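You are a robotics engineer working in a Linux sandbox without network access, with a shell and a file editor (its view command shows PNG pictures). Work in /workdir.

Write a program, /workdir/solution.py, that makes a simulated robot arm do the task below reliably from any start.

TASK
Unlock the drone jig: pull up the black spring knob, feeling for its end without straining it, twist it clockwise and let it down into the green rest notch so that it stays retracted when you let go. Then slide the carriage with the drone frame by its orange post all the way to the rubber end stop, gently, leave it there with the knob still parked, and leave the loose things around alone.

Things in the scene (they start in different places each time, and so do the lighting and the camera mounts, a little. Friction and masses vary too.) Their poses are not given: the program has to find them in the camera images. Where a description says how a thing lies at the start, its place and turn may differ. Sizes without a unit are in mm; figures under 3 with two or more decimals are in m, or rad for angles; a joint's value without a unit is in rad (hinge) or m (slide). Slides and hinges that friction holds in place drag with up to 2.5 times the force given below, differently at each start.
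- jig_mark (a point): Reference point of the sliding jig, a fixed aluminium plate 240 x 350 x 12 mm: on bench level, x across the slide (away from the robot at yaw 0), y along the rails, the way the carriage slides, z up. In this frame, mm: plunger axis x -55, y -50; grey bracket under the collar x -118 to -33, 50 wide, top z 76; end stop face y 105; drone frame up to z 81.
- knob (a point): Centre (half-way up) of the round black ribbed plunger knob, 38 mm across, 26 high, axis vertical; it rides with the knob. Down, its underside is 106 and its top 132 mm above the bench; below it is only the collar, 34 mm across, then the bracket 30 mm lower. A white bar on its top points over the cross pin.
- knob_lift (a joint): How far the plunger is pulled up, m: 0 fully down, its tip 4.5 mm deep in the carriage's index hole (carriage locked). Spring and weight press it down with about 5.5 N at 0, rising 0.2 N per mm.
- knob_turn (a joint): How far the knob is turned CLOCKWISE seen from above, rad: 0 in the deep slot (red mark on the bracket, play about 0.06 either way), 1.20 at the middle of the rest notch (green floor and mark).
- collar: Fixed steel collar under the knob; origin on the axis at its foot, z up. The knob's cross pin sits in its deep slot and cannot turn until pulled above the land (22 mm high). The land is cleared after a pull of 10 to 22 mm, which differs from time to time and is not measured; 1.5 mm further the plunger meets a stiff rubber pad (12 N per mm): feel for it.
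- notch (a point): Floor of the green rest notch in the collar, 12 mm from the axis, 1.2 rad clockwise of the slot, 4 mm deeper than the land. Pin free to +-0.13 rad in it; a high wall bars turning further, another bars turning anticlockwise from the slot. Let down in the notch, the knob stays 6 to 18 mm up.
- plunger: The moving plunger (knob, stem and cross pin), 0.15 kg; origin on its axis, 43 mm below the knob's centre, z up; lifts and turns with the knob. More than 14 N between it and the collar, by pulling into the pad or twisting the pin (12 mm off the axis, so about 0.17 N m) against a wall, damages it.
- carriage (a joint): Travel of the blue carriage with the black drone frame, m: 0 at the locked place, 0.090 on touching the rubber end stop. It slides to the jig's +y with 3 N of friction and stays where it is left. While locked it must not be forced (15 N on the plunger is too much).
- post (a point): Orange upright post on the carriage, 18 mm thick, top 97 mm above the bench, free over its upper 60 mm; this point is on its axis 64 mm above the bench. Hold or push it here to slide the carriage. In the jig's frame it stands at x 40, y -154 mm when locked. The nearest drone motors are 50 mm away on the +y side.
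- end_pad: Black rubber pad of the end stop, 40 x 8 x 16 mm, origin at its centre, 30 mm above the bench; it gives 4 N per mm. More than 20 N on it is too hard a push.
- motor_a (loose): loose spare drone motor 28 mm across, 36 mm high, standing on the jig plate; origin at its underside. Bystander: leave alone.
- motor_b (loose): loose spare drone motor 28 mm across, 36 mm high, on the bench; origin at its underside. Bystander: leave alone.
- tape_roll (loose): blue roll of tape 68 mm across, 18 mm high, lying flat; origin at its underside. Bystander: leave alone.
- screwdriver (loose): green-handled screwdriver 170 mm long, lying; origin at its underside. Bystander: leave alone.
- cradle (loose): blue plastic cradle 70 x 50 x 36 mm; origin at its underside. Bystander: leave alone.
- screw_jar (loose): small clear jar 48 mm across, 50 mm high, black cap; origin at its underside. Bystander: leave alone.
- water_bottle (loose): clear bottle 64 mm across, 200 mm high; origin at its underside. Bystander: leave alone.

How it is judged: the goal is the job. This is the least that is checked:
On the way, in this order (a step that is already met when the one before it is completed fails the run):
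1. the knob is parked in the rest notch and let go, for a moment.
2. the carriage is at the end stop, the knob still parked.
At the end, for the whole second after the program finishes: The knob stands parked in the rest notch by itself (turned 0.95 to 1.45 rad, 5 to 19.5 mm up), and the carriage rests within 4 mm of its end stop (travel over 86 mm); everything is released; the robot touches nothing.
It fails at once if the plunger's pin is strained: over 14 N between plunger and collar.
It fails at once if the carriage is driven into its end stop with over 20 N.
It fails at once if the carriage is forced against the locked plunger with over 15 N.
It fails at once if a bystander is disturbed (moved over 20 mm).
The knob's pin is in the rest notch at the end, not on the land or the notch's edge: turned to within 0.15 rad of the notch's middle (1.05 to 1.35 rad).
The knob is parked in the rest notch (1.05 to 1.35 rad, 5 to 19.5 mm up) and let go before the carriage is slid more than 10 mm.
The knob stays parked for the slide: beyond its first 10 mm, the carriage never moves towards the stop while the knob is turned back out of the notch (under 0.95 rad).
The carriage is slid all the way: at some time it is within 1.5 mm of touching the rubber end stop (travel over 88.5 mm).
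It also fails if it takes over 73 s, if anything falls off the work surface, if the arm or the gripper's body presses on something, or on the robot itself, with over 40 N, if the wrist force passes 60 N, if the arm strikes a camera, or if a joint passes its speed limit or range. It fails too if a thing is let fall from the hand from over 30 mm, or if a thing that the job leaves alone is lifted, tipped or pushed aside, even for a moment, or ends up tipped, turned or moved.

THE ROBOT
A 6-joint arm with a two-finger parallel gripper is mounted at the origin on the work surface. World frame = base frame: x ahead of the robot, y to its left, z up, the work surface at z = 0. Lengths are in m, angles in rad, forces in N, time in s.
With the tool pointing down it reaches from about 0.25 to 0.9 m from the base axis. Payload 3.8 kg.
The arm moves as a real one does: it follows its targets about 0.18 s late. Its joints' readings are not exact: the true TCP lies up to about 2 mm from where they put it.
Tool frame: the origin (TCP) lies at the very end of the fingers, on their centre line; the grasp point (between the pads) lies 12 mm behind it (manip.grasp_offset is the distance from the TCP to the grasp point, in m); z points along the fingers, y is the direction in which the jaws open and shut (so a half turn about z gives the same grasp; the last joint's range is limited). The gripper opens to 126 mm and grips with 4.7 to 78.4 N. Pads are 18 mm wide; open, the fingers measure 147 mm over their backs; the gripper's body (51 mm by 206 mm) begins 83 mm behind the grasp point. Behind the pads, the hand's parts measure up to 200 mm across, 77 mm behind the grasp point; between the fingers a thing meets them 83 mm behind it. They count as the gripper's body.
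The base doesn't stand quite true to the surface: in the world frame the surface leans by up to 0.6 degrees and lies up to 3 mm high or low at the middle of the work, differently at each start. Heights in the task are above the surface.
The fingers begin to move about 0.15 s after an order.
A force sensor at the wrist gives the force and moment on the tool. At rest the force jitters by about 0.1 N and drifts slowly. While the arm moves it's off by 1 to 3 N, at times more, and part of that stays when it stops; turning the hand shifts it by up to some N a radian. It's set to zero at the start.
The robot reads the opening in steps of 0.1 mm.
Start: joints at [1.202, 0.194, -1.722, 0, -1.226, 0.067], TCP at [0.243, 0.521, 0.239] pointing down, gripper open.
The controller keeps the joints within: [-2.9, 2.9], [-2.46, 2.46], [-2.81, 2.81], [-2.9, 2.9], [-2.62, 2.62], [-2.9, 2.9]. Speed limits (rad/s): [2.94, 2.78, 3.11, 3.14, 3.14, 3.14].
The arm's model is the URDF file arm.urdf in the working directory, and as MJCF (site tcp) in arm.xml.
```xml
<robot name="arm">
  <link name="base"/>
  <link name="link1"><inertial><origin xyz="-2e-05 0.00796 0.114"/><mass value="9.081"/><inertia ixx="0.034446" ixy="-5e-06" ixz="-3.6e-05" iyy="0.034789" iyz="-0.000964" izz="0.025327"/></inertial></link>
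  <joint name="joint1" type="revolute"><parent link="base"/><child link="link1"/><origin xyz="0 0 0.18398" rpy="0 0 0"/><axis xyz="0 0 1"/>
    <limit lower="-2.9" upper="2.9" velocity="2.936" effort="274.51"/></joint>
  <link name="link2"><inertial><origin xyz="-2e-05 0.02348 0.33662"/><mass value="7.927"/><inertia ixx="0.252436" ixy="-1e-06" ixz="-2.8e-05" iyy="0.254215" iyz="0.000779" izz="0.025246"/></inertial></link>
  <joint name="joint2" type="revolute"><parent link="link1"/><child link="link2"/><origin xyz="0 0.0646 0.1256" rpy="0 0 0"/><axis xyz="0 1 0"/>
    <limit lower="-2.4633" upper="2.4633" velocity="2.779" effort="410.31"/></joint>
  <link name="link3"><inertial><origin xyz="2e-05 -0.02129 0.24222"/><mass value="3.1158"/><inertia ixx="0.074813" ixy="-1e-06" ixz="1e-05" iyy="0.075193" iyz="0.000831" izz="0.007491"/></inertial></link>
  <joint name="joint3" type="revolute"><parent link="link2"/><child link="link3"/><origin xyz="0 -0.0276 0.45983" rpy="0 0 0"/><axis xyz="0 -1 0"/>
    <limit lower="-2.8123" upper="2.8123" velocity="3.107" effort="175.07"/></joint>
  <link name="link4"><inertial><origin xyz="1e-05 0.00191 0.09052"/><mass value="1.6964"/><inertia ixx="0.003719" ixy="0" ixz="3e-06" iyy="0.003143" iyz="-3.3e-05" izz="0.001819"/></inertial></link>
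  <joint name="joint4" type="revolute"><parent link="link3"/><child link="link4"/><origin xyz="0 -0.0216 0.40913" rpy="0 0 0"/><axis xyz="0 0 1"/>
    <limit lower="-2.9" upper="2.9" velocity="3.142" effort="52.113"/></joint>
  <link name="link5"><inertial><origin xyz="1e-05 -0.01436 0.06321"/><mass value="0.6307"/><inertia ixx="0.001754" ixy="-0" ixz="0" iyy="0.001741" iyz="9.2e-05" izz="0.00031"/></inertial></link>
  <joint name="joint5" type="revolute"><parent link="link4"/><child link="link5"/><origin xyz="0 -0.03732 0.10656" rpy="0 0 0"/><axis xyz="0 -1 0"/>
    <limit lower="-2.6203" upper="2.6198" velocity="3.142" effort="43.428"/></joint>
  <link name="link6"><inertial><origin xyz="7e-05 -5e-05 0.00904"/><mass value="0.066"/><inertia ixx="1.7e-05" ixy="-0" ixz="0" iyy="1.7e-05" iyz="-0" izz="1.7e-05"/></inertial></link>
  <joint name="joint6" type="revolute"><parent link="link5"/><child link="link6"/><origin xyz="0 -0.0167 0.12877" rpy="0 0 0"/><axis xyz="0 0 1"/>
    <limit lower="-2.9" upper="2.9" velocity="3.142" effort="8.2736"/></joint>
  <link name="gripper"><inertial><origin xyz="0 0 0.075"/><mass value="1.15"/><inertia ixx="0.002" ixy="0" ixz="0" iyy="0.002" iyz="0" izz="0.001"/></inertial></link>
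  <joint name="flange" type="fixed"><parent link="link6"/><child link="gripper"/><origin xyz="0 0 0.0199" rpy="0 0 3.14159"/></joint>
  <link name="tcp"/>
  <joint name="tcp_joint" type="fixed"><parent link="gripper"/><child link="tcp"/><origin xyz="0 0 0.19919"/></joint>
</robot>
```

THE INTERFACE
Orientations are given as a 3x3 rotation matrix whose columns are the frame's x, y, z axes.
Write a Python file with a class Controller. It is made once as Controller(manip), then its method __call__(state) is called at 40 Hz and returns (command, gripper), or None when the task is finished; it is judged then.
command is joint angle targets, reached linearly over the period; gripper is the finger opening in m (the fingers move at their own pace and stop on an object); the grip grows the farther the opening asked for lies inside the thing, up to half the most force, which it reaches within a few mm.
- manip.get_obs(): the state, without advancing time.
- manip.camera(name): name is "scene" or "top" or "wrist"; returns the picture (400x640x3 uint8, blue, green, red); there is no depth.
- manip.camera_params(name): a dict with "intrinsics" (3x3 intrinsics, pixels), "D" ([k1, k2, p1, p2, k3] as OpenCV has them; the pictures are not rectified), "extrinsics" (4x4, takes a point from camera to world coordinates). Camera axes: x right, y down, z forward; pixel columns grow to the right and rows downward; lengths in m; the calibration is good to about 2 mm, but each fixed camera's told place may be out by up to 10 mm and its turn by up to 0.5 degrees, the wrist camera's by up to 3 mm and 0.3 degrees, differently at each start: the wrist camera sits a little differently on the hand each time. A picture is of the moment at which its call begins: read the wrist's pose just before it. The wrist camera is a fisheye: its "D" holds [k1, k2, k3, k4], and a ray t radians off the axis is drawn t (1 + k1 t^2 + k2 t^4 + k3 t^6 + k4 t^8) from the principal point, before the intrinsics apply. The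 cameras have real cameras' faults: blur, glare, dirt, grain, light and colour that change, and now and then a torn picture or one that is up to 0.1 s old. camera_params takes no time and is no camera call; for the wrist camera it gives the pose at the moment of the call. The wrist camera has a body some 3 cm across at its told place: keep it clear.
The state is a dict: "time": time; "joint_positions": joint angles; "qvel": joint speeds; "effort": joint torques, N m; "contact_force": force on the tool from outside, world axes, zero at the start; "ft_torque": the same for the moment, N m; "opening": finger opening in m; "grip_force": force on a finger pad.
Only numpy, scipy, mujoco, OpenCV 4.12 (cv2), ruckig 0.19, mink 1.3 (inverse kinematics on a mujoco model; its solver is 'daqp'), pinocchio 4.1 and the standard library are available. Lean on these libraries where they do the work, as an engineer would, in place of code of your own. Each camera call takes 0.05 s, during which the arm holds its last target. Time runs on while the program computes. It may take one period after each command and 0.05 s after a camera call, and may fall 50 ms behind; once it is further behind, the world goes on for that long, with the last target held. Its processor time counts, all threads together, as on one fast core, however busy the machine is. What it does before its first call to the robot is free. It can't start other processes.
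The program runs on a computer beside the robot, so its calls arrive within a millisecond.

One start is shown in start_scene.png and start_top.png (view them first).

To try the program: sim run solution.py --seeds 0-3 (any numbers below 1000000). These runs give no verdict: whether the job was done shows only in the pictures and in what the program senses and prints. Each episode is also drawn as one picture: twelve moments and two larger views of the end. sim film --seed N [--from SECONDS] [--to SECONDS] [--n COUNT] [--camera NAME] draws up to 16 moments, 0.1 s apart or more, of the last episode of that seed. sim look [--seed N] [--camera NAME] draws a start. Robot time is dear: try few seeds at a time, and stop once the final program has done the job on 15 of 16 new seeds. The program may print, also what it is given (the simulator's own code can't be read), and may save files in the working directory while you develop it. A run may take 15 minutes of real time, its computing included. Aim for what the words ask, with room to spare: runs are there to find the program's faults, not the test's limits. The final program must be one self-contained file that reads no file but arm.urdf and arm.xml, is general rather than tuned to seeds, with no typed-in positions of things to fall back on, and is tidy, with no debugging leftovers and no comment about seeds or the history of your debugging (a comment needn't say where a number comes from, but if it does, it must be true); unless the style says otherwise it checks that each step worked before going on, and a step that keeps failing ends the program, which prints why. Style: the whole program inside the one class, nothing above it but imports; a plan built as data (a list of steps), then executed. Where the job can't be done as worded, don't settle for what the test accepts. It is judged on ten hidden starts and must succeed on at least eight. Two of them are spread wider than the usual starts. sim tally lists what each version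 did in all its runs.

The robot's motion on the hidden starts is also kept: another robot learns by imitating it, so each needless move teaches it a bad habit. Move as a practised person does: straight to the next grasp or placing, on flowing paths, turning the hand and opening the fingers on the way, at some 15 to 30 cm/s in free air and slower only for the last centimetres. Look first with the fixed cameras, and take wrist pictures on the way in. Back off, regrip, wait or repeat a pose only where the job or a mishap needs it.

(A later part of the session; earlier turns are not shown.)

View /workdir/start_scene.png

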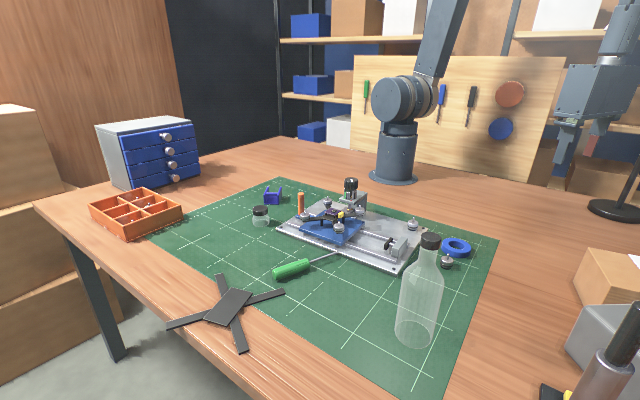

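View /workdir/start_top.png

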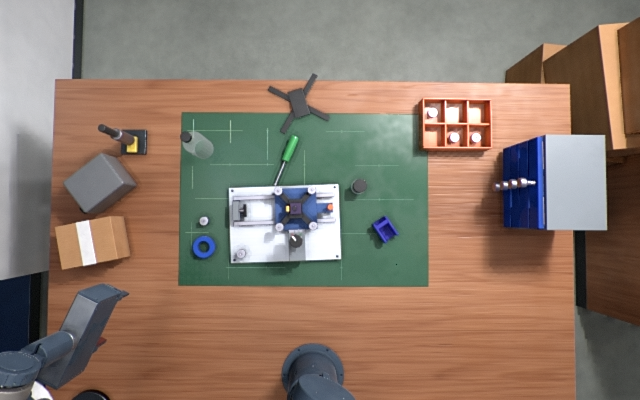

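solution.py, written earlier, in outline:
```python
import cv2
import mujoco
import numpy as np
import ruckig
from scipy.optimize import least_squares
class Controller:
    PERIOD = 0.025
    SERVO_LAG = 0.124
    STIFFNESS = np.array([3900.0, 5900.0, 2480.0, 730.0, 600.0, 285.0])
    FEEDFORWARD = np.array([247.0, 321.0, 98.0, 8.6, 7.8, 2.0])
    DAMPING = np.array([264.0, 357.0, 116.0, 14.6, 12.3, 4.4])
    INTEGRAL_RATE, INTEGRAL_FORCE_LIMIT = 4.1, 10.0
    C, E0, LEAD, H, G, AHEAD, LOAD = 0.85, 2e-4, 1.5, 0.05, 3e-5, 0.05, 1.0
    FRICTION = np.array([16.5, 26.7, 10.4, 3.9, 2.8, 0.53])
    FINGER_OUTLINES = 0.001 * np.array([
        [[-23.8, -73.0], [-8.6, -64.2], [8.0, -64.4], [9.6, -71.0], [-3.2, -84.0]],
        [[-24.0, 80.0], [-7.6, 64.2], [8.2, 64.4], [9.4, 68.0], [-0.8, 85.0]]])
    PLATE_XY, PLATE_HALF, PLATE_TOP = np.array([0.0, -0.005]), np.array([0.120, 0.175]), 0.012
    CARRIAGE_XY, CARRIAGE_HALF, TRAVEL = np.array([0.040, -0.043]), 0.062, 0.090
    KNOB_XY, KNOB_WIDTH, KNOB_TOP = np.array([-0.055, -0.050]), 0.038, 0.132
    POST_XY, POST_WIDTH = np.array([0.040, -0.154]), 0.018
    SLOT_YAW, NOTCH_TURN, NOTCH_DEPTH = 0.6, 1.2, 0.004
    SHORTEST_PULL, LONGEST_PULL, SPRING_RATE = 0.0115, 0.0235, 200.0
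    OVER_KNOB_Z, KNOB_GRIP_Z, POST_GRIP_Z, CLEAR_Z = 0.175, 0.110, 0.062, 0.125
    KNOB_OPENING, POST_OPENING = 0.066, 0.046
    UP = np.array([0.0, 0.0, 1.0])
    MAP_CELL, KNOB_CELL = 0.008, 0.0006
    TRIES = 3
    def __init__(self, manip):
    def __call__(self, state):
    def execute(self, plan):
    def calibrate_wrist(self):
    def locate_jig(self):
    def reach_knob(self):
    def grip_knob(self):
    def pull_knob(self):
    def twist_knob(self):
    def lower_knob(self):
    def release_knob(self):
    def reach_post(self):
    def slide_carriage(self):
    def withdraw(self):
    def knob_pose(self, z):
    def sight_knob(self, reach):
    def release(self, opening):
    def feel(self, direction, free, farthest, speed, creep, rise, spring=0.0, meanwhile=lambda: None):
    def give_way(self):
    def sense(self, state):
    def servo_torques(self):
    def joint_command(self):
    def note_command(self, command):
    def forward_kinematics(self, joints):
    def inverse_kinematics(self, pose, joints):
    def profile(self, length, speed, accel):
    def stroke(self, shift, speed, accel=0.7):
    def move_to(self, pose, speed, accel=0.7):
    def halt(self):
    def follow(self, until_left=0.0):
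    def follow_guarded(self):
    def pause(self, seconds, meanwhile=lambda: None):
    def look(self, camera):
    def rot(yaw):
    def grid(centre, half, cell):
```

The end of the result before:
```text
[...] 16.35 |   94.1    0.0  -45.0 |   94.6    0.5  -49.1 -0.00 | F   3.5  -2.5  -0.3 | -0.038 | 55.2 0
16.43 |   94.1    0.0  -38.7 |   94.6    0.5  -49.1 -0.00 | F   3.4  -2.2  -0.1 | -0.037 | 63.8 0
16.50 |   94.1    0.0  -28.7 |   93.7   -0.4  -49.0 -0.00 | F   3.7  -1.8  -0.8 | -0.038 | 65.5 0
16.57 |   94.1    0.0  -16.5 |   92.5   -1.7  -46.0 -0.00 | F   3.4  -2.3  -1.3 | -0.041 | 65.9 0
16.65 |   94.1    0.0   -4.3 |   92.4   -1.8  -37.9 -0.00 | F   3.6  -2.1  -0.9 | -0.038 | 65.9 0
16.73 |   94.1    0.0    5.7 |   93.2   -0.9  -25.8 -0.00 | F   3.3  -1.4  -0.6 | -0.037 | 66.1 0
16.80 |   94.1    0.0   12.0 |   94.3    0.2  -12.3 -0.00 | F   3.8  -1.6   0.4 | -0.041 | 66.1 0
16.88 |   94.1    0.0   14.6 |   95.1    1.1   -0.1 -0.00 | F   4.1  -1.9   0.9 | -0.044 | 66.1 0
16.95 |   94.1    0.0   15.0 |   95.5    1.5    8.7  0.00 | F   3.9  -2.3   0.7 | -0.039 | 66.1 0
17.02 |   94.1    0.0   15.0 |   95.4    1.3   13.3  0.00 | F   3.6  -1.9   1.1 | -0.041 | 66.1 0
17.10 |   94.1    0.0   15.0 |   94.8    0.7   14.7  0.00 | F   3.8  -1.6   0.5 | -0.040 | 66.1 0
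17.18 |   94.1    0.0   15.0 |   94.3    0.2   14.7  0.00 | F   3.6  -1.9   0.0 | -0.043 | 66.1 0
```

```bash
cd /workdir; cat > dev/joints.py <<'E'
import sys,pickle,numpy as np
sys.path.insert(0,'.')
from solution import Controller as C
L,V,M,yaw=pickle.load(open(sys.argv[1],'rb'))
f=lambda v,p:' '.join(p%x for x in v)
for a,b in zip(sys.argv[2::2],sys.argv[3::2]):
  S=L[(L[:,0]>=float(a))&(L[:,0]<float(b))];q0=S[0,29:35];print('t |F| per joint: cmd des q tau/F I/F')
  for l in S:
    print('%5.2f %4.1f'%(l[0],np.linalg.norm(l[9:12])),*['| %5.1f %5.2f %5.2f %5.2f %5.2f'%((l[17+j]-q0[j])*1e3,(l[23+j]-q0[j])*1e3,(l[29+j]-q0[j])*1e3,l[35+j]/C.FRICTION[j],l[41+j]/C.FRICTION[j]) for j in (0,1,2,4)])
E
python dev/joints.py data/run_48515.pkl 3.8 5.1 7.6 8.3 10.2 10.8; cp data/run_48515.pkl data/contact_a.pkl
```

```text
t |F| per joint: cmd des q tau/F I/F
 3.80  1.9 | -12.2  0.03  0.00  1.16  0.27 | -12.2 -0.27  0.00  1.18  1.44 |  -9.0 -0.35  0.00  1.02 -0.31 |   0.0  0.50  0.00  0.93  0.95
 3.83  1.3 |  -3.5  0.23  0.18  0.60  0.64 | -10.2 -0.61  0.39  0.26  1.66 |  -8.3 -0.72 -0.12  0.70  0.57 |   0.1  0.53 -0.03  0.93  0.94
 3.85  1.3 |   3.0  0.22  0.18 -0.23  0.52 |  -5.0 -0.46  0.31 -0.87  0.76 |  -5.2 -0.56 -0.04 -0.43  0.30 |   0.2  0.52 -0.02  0.93  0.93
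 3.88  1.8 |  12.3  0.21  0.18 -1.19 -0.69 |  -1.4 -0.38  0.30 -1.36  0.13 |   9.3 -0.47  0.01 -1.01 -0.43 |   0.2  0.51 -0.00  0.93  0.92
 3.90  1.4 |  11.1  0.13  0.09 -0.99 -1.48 |  20.4 -0.53 -0.00 -1.33 -0.46 |  -1.3 -0.64 -0.18 -1.20 -0.78 |   0.2  0.52 -0.02  0.93  0.92
 3.92  1.6 |  -1.1  0.08  0.04 -0.36 -1.66 |  15.1 -0.58 -0.55 -0.98 -1.04 |  14.6 -0.69 -0.39 -0.96 -1.32 |   0.1  0.53 -0.00  0.94  0.92
 3.95  1.0 |  -0.6  0.08  0.04  0.69 -0.74 |   8.0 -0.90 -0.99 -0.34 -1.77 |  -5.5 -1.05 -0.74 -0.50 -1.07 |   0.2  0.56 -0.05  0.95  0.92
 3.98  1.9 |  -2.7  0.08  0.04  1.05  0.36 |   2.7 -0.57 -1.03  0.98 -0.90 |  -6.6 -0.68 -0.54 -0.29 -0.99 |  -0.3  0.53  0.01  0.96  0.95
 4.00  0.5 |  -1.7  0.09  0.05  0.53  0.36 | -17.9 -0.82 -0.95  1.47  0.12 |  -1.4 -0.95 -0.68  0.26 -0.21 |   0.1  0.55 -0.04  0.96  0.93
 4.03  1.4 |  -3.6  0.07  0.04  0.17  0.19 | -17.5 -0.88 -0.49  1.18  0.98 |  -5.1 -1.02 -0.60 -0.21  0.02 |   0.2  0.56 -0.01  0.96  0.95
 4.05  1.1 |   1.0  0.08  0.04 -0.15  0.01 | -12.4 -1.19  0.05  0.48  1.74 |  -6.2 -1.37 -0.66 -0.57 -0.43 |   0.2  0.59 -0.02  0.96  0.94
 4.08  1.1 |   0.9  0.07  0.03 -0.33 -0.12 |  -5.4 -1.35  0.19 -0.77  0.99 |  -4.5 -1.55 -0.73 -0.66 -0.31 |   0.2  0.61 -0.04  0.96  0.93
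 4.10  1.8 |   4.9  0.08  0.04 -0.44 -0.43 |  -2.8 -1.05  0.07 -1.54  0.10 |  -0.8 -1.21 -0.56 -0.90 -0.32 |   0.0  0.58  0.01  0.96  0.93
 4.12  1.2 |  -4.7  0.08  0.04 -0.23 -0.43 |  19.2 -1.16 -0.38 -1.44 -0.61 |   0.6 -1.33 -0.75 -1.09 -0.62 |   0.1  0.59 -0.04  0.97  0.94
 4.15  1.6 |   3.4  0.08  0.04  0.00 -0.28 |  16.3 -0.81 -1.17 -0.97 -1.20 |   4.2 -0.95 -0.76 -1.03 -0.71 |  -0.2  0.55  0.00  0.98  0.96
 4.17  0.9 |   3.5  0.08  0.04  0.19  0.14 |   9.1 -0.87 -1.85 -0.29 -1.89 |  15.6 -1.01 -0.99 -0.89 -0.97 |   0.0  0.56 -0.03  0.97  0.94
 4.20  1.3 |   5.0  0.08  0.04 -0.10 -0.32 |   2.2 -0.80 -1.97  0.96 -1.04 |  -2.3 -0.94 -0.99 -0.71 -1.15 |  -0.2  0.55 -0.01  0.98  0.97
 4.22  1.1 |  -5.0  0.08  0.04  0.20 -0.34 |   1.1 -0.94 -1.85  1.56 -0.07 |   2.1 -1.09 -1.04 -0.19 -1.23 |  -0.0  0.57 -0.03  0.97  0.96
 4.25  1.9 |  -2.0  0.07  0.04  0.47  0.03 | -21.4 -1.03 -1.30  1.29  0.59 | -10.2 -1.19 -0.96  0.46 -0.33 |   0.1  0.58 -0.00  0.97  0.96
 4.28  1.2 |   2.0  0.08  0.04  0.52  0.56 | -18.3 -1.49 -0.58  0.82  1.01 |  -9.6 -1.70 -1.07  0.24 -0.12 |   0.2  0.62 -0.03  0.96  0.96
 4.30  1.5 |   1.0  0.07  0.03 -0.01  0.18 | -11.6 -1.68 -0.04  0.24  1.72 |  -8.9 -1.90 -1.05  0.06  0.23 |   0.2  0.64 -0.01  0.96  0.95
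 4.33  1.1 |  -2.8  0.08  0.04 -0.09 -0.18 |  -3.8 -1.70 -0.04 -1.12  0.87 |  -4.1 -1.93 -1.06 -0.60  0.12 |   0.2  0.64 -0.03  0.97  0.95
 4.35  1.6 |   3.7  0.10  0.04  0.11 -0.01 |  -3.3 -1.59 -0.18 -1.65 -0.10 |  -1.7 -1.81 -1.03 -1.09 -0.32 |   0.0  0.63 -0.02  0.97  0.95
 4.38  3.7 |   4.9  0.29  0.07  0.10  0.15 |  18.4 -1.72 -0.83 -1.35 -0.73 |   2.4 -1.94 -1.27 -1.15 -0.64 |   0.1  0.64 -0.05  0.98  0.96
 4.40  6.4 |   8.0  0.49  0.09 -0.00 -0.33 |  13.7 -1.87 -1.65 -0.84 -1.08 |  14.0 -2.12 -1.67 -0.91 -0.86 |  -0.2  0.66  0.00  0.99  0.99
 4.42  8.1 |   4.6  0.53  0.09  0.37 -0.37 |   7.8 -1.86 -2.21 -0.31 -1.76 |  10.0 -2.11 -2.08 -0.65 -1.14 | -18.0  0.66  0.34  0.79  0.95
 4.45  8.0 |   3.4  0.53  0.09  0.78 -0.23 |  -9.3 -1.91 -2.24  0.96 -0.85 |   5.0 -2.06 -2.27 -0.27 -1.48 | -15.1  0.57  0.73  0.79  1.07
 4.47  6.5 |   1.6  0.52  0.11  1.09  0.15 | -17.2 -2.03 -2.14  1.42  0.25 |  -6.9 -2.01 -2.23  0.62 -0.89 |  -7.5  0.40  0.76  0.68  1.42
 4.50  8.2 | -13.3  0.45  0.25  0.93  0.35 | -14.9 -2.19 -1.71  1.00  1.25 | -16.7 -1.92 -2.01  0.99 -0.03 |  -3.1  0.15  0.66  0.13  1.39
 4.53 11.3 | -11.3  0.46  0.41  0.85  0.86 | -12.8 -2.41 -1.42  0.13  1.37 |  -8.3 -1.79 -1.80  0.74  0.49 | -12.2 -0.20  0.55 -0.38  0.99
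 4.55  9.1 |   1.7  0.46  0.45  0.41  1.42 |  -6.8 -2.71 -1.44 -1.06  0.56 |   2.6 -1.67 -1.76  0.05  0.66 |  -5.9 -0.62  0.52 -0.54  0.77
 4.58  6.2 |   1.6  0.46  0.45 -0.86  0.49 |  -3.6 -3.03 -1.54 -1.45 -0.10 |  13.9 -1.48 -1.81 -0.89 -0.38 |  -4.7 -1.13  0.55 -0.58  0.87
 4.60  6.0 |  12.1  0.46  0.41 -1.14 -0.70 |  -2.0 -3.38 -1.98 -1.34 -0.55 |  10.9 -1.23 -2.07 -0.92 -1.29 |  -5.3 -1.73  0.67 -0.81  0.77
 4.62  5.9 |   4.2  0.42  0.31 -0.65 -0.91 |  13.1 -3.87 -2.65 -1.01 -0.83 |   6.8 -1.05 -2.28 -0.28 -1.52 |  -6.6 -2.41  0.66 -0.98  0.47
 4.65  5.9 |   7.5  0.42  0.32 -0.03 -0.92 |  -9.6 -4.38 -3.17 -0.72 -1.03 |   3.6 -0.79 -2.27  0.62 -0.97 |  -8.2 -3.18  0.36 -0.88  0.38
 4.67  5.5 |  -0.2  0.39  0.32  0.85 -0.15 | -12.4 -4.99 -3.38 -0.37 -1.07 |   1.6 -0.55 -2.18  1.18 -0.37 |  -7.6 -4.02 -0.02 -0.99  0.29
 4.70  6.2 |  -5.6  0.41  0.32  1.02  0.24 | -13.5 -5.59 -3.31  0.37  0.32 |   0.2 -0.30 -2.18  1.33 -0.06 |  -7.1 -4.87 -0.04 -1.18  0.20
 4.72  6.3 |  -3.3  0.40  0.32  1.14  0.82 | -10.4 -6.15 -3.33 -0.34  0.56 |  -0.3 -0.00 -2.05  1.25  0.23 |  -9.1 -5.72 -0.25 -1.20  0.08
 4.75  6.3 |   1.3  0.40  0.32  0.64  0.94 | -11.7 -6.74 -3.34 -1.05  0.12 |   1.0  0.25 -1.77  1.10  0.29 | -10.0 -6.57 -0.86 -1.23 -0.04
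 4.78  6.9 |  -1.2  0.41  0.32  0.02  0.39 |  -9.2 -7.30 -3.36 -1.43 -0.27 |   2.0  0.53 -1.57  0.97  0.29 |  -9.7 -7.42 -1.29 -1.32 -0.15
 4.80  7.4 |   3.6  0.42  0.32 -0.13 -0.03 |  -8.1 -7.86 -3.66 -1.42 -0.48 |   2.0  0.83 -1.45  0.95  0.29 |  -9.9 -8.28 -1.70 -1.41 -0.22
 4.83  8.0 |   5.4  0.42  0.32  0.02 -0.02 |  -8.7 -8.41 -4.19 -1.34 -0.65 |   2.3  1.14 -1.39  1.01  0.26 | -10.5 -9.13 -2.18 -1.51 -0.32
 4.85  8.0 |   1.2  0.41  0.32  0.08 -0.21 | -10.4 -8.98 -4.89 -1.13 -0.75 |   2.4  1.42 -1.33  1.07  0.37 | -11.3 -9.98 -2.71 -1.57 -0.46
 4.88  8.1 |   3.4  0.41  0.32  0.45 -0.12 | -11.2 -9.53 -5.58 -0.98 -0.66 |   2.9  1.71 -1.16  1.07  0.41 | -12.1 -10.83 -3.42 -1.57 -0.56
 4.90  8.1 |   2.6  0.41  0.31  0.74  0.25 | -11.6 -10.08 -6.15 -0.99 -0.59 |   3.1  2.01 -0.90  1.05  0.47 | -12.8 -11.68 -4.23 -1.57 -0.66
 4.92  8.1 |  -4.0  0.41  0.32  0.71  0.29 | -11.9 -10.66 -6.63 -1.08 -0.63 |   3.4  2.28 -0.56  1.03  0.50 | -13.7 -12.53 -5.14 -1.54 -0.71
 4.95  8.2 |  -6.7  0.41  0.32  0.81  0.54 | -12.5 -11.22 -7.09 -1.14 -0.68 |   3.5  2.57 -0.17  1.03  0.55 | -14.5 -13.38 -6.12 -1.52 -0.78
 4.97  8.1 |   1.1  0.39  0.32  0.69  0.93 | -12.8 -11.80 -7.56 -1.17 -0.75 |   3.5  2.84  0.24  1.03  0.63 | -15.4 -14.22 -7.15 -1.48 -0.85
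 5.00  7.8 |  -1.1  0.39  0.31  0.14  0.72 | -13.1 -12.34 -8.08 -1.18 -0.79 |   3.7  3.10  0.65  1.03  0.67 | -16.1 -15.03 -8.20 -1.45 -0.91
 5.03  7.9 |  -0.8  0.39  0.31 -0.22  0.10 | -13.9 -12.85 -8.64 -1.17 -0.78 |   3.9  3.35  1.04  1.03  0.72 | -16.7 -15.79 -9.24 -1.42 -0.94
 5.05  7.7 |   2.5  0.38  0.31 -0.02  0.14 | -14.2 -13.33 -9.22 -1.15 -0.83 |   3.8  3.59  1.41  1.03  0.78 | -17.2 -16.50 -10.25 -1.40 -0.98
 5.08  8.0 |   2.1  0.37  0.31  0.00  0.14 | -14.3 -13.76 -9.83 -1.14 -0.85 |   4.1  3.83  1.75  1.04  0.80 | -17.6 -17.17 -11.22 -1.39 -1.03
t |F| per joint: cmd des q tau/F I/F
 7.60 11.2 |   1.0 -0.07  0.00 -0.27 -0.07 |  -1.6 -2.26  0.00 -1.17 -1.13 |   1.0  1.78  0.00  1.16  1.14 |  -2.1 -4.20  0.00 -1.47 -1.45
 7.62 11.4 |  -0.3 -0.07  0.00 -0.48 -0.15 |  -1.8 -2.44 -0.17 -1.16 -1.12 |   1.1  1.88  0.10  1.15  1.13 |  -2.6 -4.49 -0.28 -1.47 -1.43
 7.65 11.3 |  -1.7 -0.08 -0.00 -0.61 -0.45 |  -1.6 -2.62 -0.34 -1.17 -1.13 |   0.7  1.99  0.20  1.16  1.15 |  -2.7 -4.77 -0.54 -1.48 -1.44
 7.67 11.3 |  -3.0 -0.07 -0.00 -0.46 -0.32 |  -1.6 -2.79 -0.51 -1.18 -1.16 |   1.1  2.09  0.29  1.17  1.15 |  -3.0 -5.05 -0.79 -1.49 -1.43
 7.70 11.4 |   0.9 -0.07  0.00 -0.46 -0.18 |  -2.1 -2.97 -0.69 -1.18 -1.17 |   1.3  2.20  0.38  1.17  1.16 |  -3.3 -5.33 -1.07 -1.49 -1.44
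 7.72 11.4 |   5.4 -0.07 -0.00 -0.59 -0.30 |  -2.3 -3.15 -0.89 -1.16 -1.16 |   1.3  2.29  0.49  1.16  1.15 |  -3.5 -5.61 -1.36 -1.48 -1.44
 7.75 11.4 |   0.9 -0.08  0.00 -0.68 -0.68 |  -2.7 -3.32 -1.07 -1.15 -1.11 |   1.8  2.41  0.59  1.16  1.11 |  -3.7 -5.89 -1.64 -1.49 -1.46
 7.78 12.3 |   3.4 -0.08  0.00 -0.39 -0.78 |  -2.9 -3.49 -1.23 -1.16 -1.10 |   1.7  2.53  0.68  1.17  1.12 |  -4.2 -6.18 -1.89 -1.50 -1.44
 7.80 13.4 |  -4.8 -0.08 -0.00 -0.02 -0.36 |  -3.1 -3.65 -1.38 -1.19 -1.09 |   1.9  2.64  0.73  1.20  1.11 |  -4.3 -6.46 -2.07 -1.53 -1.46
 7.83 14.3 |   2.9 -0.09 -0.00  0.01 -0.21 |  -3.1 -3.83 -1.52 -1.22 -1.10 |   1.8  2.74  0.77  1.24  1.12 |  -4.5 -6.74 -2.23 -1.56 -1.46
 7.85 15.1 |  -4.5 -0.10 -0.00 -0.02  0.05 |  25.3 -0.39 -1.67 -1.24 -1.13 | -17.2  0.74  0.80  1.27  1.14 |  29.3 -1.30 -2.37 -1.59 -1.46
 7.88 16.1 |   0.5 -0.09  0.00 -0.37 -0.29 |  21.9 -0.38 -1.82 -1.25 -1.79 | -13.6  0.76  0.84  1.30  1.47 |  25.1 -1.30 -2.52 -1.63 -1.64
 7.90 16.4 |  -0.2 -0.09  0.00 -0.30 -0.14 |  16.4 -0.39 -1.96 -0.77 -2.89 | -13.1  0.75  0.86  1.03  2.16 |  16.7 -1.30 -2.63 -1.45 -2.36
 7.92 16.3 |  -0.5 -0.10 -0.00 -0.59 -0.41 |  10.5 -0.38 -1.94  0.94 -2.12 |  -4.0  0.76  0.86  0.00  1.80 |  11.2 -1.30 -2.63 -0.46 -2.45
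 7.95 15.1 |  -0.5 -0.10  0.01 -0.49 -0.45 |  10.4 -0.40 -1.80  1.55 -1.11 | -11.4  0.74  0.91 -0.62  1.30 |  12.0 -1.30 -2.64  0.41 -2.00
 7.97 11.6 |  -0.7 -0.08  0.00 -0.46 -0.36 | -13.3 -0.44 -1.04  1.29 -0.63 |  -1.9  0.69  0.97 -0.89  0.82 |  -9.0 -1.30 -2.32  0.66 -1.66
 8.00  9.8 |   1.7 -0.02  0.00 -0.46 -0.35 | -18.6 -0.48  0.01  0.90 -0.05 |   5.1  0.65  0.87 -0.88  0.82 | -18.1 -1.30 -1.49  0.84 -1.26
 8.03  9.8 |   5.5 -0.01 -0.00 -0.48 -0.43 | -10.7 -0.47  1.04  0.35  0.99 |  16.7  0.67  0.71 -0.94  0.29 | -11.7 -1.30 -0.62  0.89 -0.46
 8.05 12.1 |   0.1 -0.06 -0.01 -0.45 -0.65 |  -4.6 -0.43  1.58 -0.75  0.76 |   6.7  0.71  0.37 -0.52 -0.25 |  -4.1 -1.30  0.13  0.45  0.10
 8.07 10.4 |   3.7 -0.04  0.01 -0.19 -0.66 |  -3.2 -0.45  1.37 -1.78 -0.41 |   1.3  0.69  0.34  0.05 -0.38 |  -4.5 -1.30  0.10 -0.18 -0.00
 8.10 11.5 |  -4.9 -0.03  0.00  0.11 -0.25 |  18.5 -0.46  0.90 -1.67 -1.10 |   4.2  0.68  0.21  0.97  0.25 |  -4.8 -1.30  0.10 -0.69 -0.34
 8.12  9.4 |   0.6  0.02  0.00  0.05 -0.16 |  18.5 -0.42 -0.02 -1.23 -1.55 |   2.7  0.72  0.19  1.15  0.68 |  -0.7 -1.30 -0.09 -0.95 -0.59
 8.15 10.4 |  -1.3  0.02  0.00  0.04  0.12 |  15.0 -0.43 -0.83 -0.60 -2.29 |  -0.7  0.70  0.10  1.07  0.68 |  18.6 -1.30 -0.38 -0.96 -0.66
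 8.18  8.7 |   3.0  0.05  0.02 -0.37 -0.23 |   4.5 -0.46 -1.20  0.52 -1.79 | -11.5  0.67  0.31  1.13  0.81 |  14.7 -1.30 -1.01 -0.97 -0.87
 8.20 10.8 |  -2.4 -0.02  0.01 -0.35 -0.37 |   7.4 -0.47 -1.02  1.40 -0.76 |   3.0  0.66  0.26  1.08  1.03 |  -7.5 -1.30 -1.00 -0.93 -1.38
 8.22  8.8 |   4.2  0.00  0.02 -0.34 -0.45 | -21.1 -0.48 -0.61  1.35  0.05 |  -2.1  0.65  0.40  0.73  1.22 | -12.3 -1.30 -1.01 -0.31 -1.29
 8.25 12.4 |   0.2 -0.06  0.01 -0.19 -0.29 | -13.3 -0.41  0.24  0.79  0.50 |  -2.5  0.72  0.41  0.17  0.58 |  -4.1 -1.30 -0.83  0.09 -0.59
 8.28 12.8 |  -0.8 -0.03  0.01 -0.27 -0.49 |  -9.4 -0.38  0.88  0.19  1.34 |   0.3  0.76  0.52  0.33  0.60 |  -2.1 -1.30 -0.77 -0.16 -0.22
t |F| per joint: cmd des q tau/F I/F
10.20  9.1 |   4.5  1.02  0.00  1.45 -0.57 | -14.6  0.12  0.00  0.85  0.99 |  11.1 -0.23  0.00 -0.70 -0.26 | -11.5  0.23  0.00  0.83  0.12
10.22 12.7 | -12.1  1.00  0.45  1.38  0.15 |  -9.5  0.28  1.00 -0.01  1.63 |   5.8 -0.34 -0.30 -0.33 -0.89 |  -6.0  0.51  0.88  0.53  0.65
10.25 18.2 | -13.4  0.86  1.06  1.10  0.87 |  -2.0  0.44  1.24 -1.15  0.57 | -12.3 -0.47 -0.33  0.57 -0.46 |  13.7  0.79  0.91 -0.06  0.56
10.28 14.7 |  -9.9  0.92  1.56  0.53  1.51 |   0.7  0.62  1.05 -1.65 -0.22 |  -2.5 -0.57 -0.33  1.09  0.38 |   8.1  1.07  0.82 -0.57  0.14
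10.30 14.0 |  -5.0  0.93  1.59 -0.84  0.91 |  20.0  0.79  0.59 -1.41 -0.85 | -12.0 -0.69 -0.42  0.93  1.06 |  12.6  1.36  0.77 -0.71 -0.51
10.32 12.4 |  11.9  0.97  1.47 -1.54 -0.07 |  17.4  0.92 -0.06 -0.88 -1.23 |  -6.7 -0.84 -0.48  0.12  0.59 |  11.3  1.64  0.66 -0.33 -0.62
10.35  9.8 |  17.6  1.04  0.89 -1.37 -1.03 |  12.2  1.16 -0.40 -0.33 -1.81 |  -8.0 -0.88 -0.48 -0.19  0.62 |   8.4  1.92  0.65  0.01 -0.61
10.38 10.9 |  15.7  1.07  0.17 -0.81 -2.08 |   8.6  1.35 -0.34  1.06 -1.00 |  -5.9 -0.97 -0.44 -0.75  0.29 |   9.3  2.20  0.72  0.44 -0.49
10.40  9.3 |   8.2  1.05 -0.08  0.28 -1.78 |   3.1  1.55 -0.19  1.52 -0.19 |  -3.3 -1.05 -0.46 -0.81  0.24 |   3.8  2.48  0.81  0.77 -0.28
10.43  9.5 |   3.6  1.05 -0.01  1.41 -0.67 | -18.2  1.78  0.52  1.28  0.36 |   4.2 -1.10 -0.57 -0.90  0.03 | -12.8  2.76  1.22  0.75 -0.16
10.45 10.5 | -11.9  1.05  0.51  1.39  0.19 | -11.1  1.89  1.49  0.80  0.91 |  10.6 -1.28 -0.95 -0.80 -0.28 |  -7.9  3.05  2.29  0.61  0.07
10.47 16.8 | -12.9  0.90  1.27  1.01  0.97 |  -6.9  2.13  2.35  0.07  1.54 |   7.8 -1.32 -1.21 -0.57 -0.65 |  -4.2  3.33  3.03  0.48  0.59
10.50 15.1 | -11.4  0.98  1.87  0.46  1.65 |  16.6  2.32  2.51 -1.04  0.54 |  -4.5 -1.41 -1.28 -0.10 -0.80 |  18.3  3.61  3.11  0.04  0.58
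10.53 12.7 |  -5.8  1.00  1.92 -0.82  1.01 |  12.7  2.47  2.38 -1.49 -0.55 |  -4.6 -1.54 -1.25  0.63 -0.23 |  15.4  3.89  3.05 -0.40  0.25
10.55 12.0 |   3.5  1.05  1.81 -1.55  0.11 |  17.2  2.63  2.05 -1.05 -1.73 | -13.2 -1.66 -1.34  0.86  0.56 |  12.8  4.17  3.04 -0.51 -0.40
10.57  8.0 |  19.8  1.05  1.25 -1.47 -0.72 |  11.7  2.83  1.82  0.07 -1.19 | -11.4 -1.75 -1.27  0.46  0.68 |   9.4  4.46  3.00 -0.07 -0.54
10.60 10.3 |  16.4  1.07  0.43 -1.02 -1.70 |  12.9  3.04  1.92  0.89 -0.76 | -10.8 -1.81 -1.27  0.01  0.84 |  12.7  4.74  3.11  0.39 -0.40
10.62  8.6 |  10.5  1.03 -0.12 -0.16 -2.11 |   2.2  3.16  1.94  1.38 -0.15 |  -4.6 -1.98 -1.19 -0.69  0.60 |   7.2  5.02  3.09  0.73 -0.18
10.65  8.4 |   4.5  1.02 -0.11  1.30 -1.04 | -14.0  3.33  2.41  1.25  0.16 |  -2.3 -2.09 -1.22 -1.12  0.10 |   8.1  5.30  3.42  0.71 -0.16
10.68  9.5 | -14.7  1.05  0.24  1.54  0.07 | -11.3  3.52  3.13  0.96  0.97 |   7.3 -2.19 -1.46 -1.09 -0.26 | -10.3  5.59  4.18  0.74  0.03
10.70 17.1 | -12.8  0.89  0.96  1.21  1.09 |  -5.8  3.74  3.84  0.17  1.57 |  10.8 -2.24 -1.93 -0.81 -0.62 |  -6.4  5.87  5.21  0.58  0.27
10.72 15.5 | -10.8  0.95  1.68  0.49  1.86 |  17.9  3.93  3.97 -0.89  0.69 |   7.4 -2.34 -2.43 -0.41 -0.91 |  -1.8  6.15  6.08  0.41  0.66
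10.75 12.9 |  -5.9  1.00  1.78 -0.88  1.03 |  16.2  4.09  3.89 -1.49 -0.48 |  -8.3 -2.46 -2.45  0.22 -0.81 |  20.8  6.43  6.08 -0.05  0.69
10.78 11.7 |  13.3  1.07  1.64 -1.52  0.06 |  18.1  4.26  3.60 -1.05 -1.74 |  -9.8 -2.58 -2.54  0.93 -0.10 |  18.7  6.71  6.09 -0.50  0.31
```

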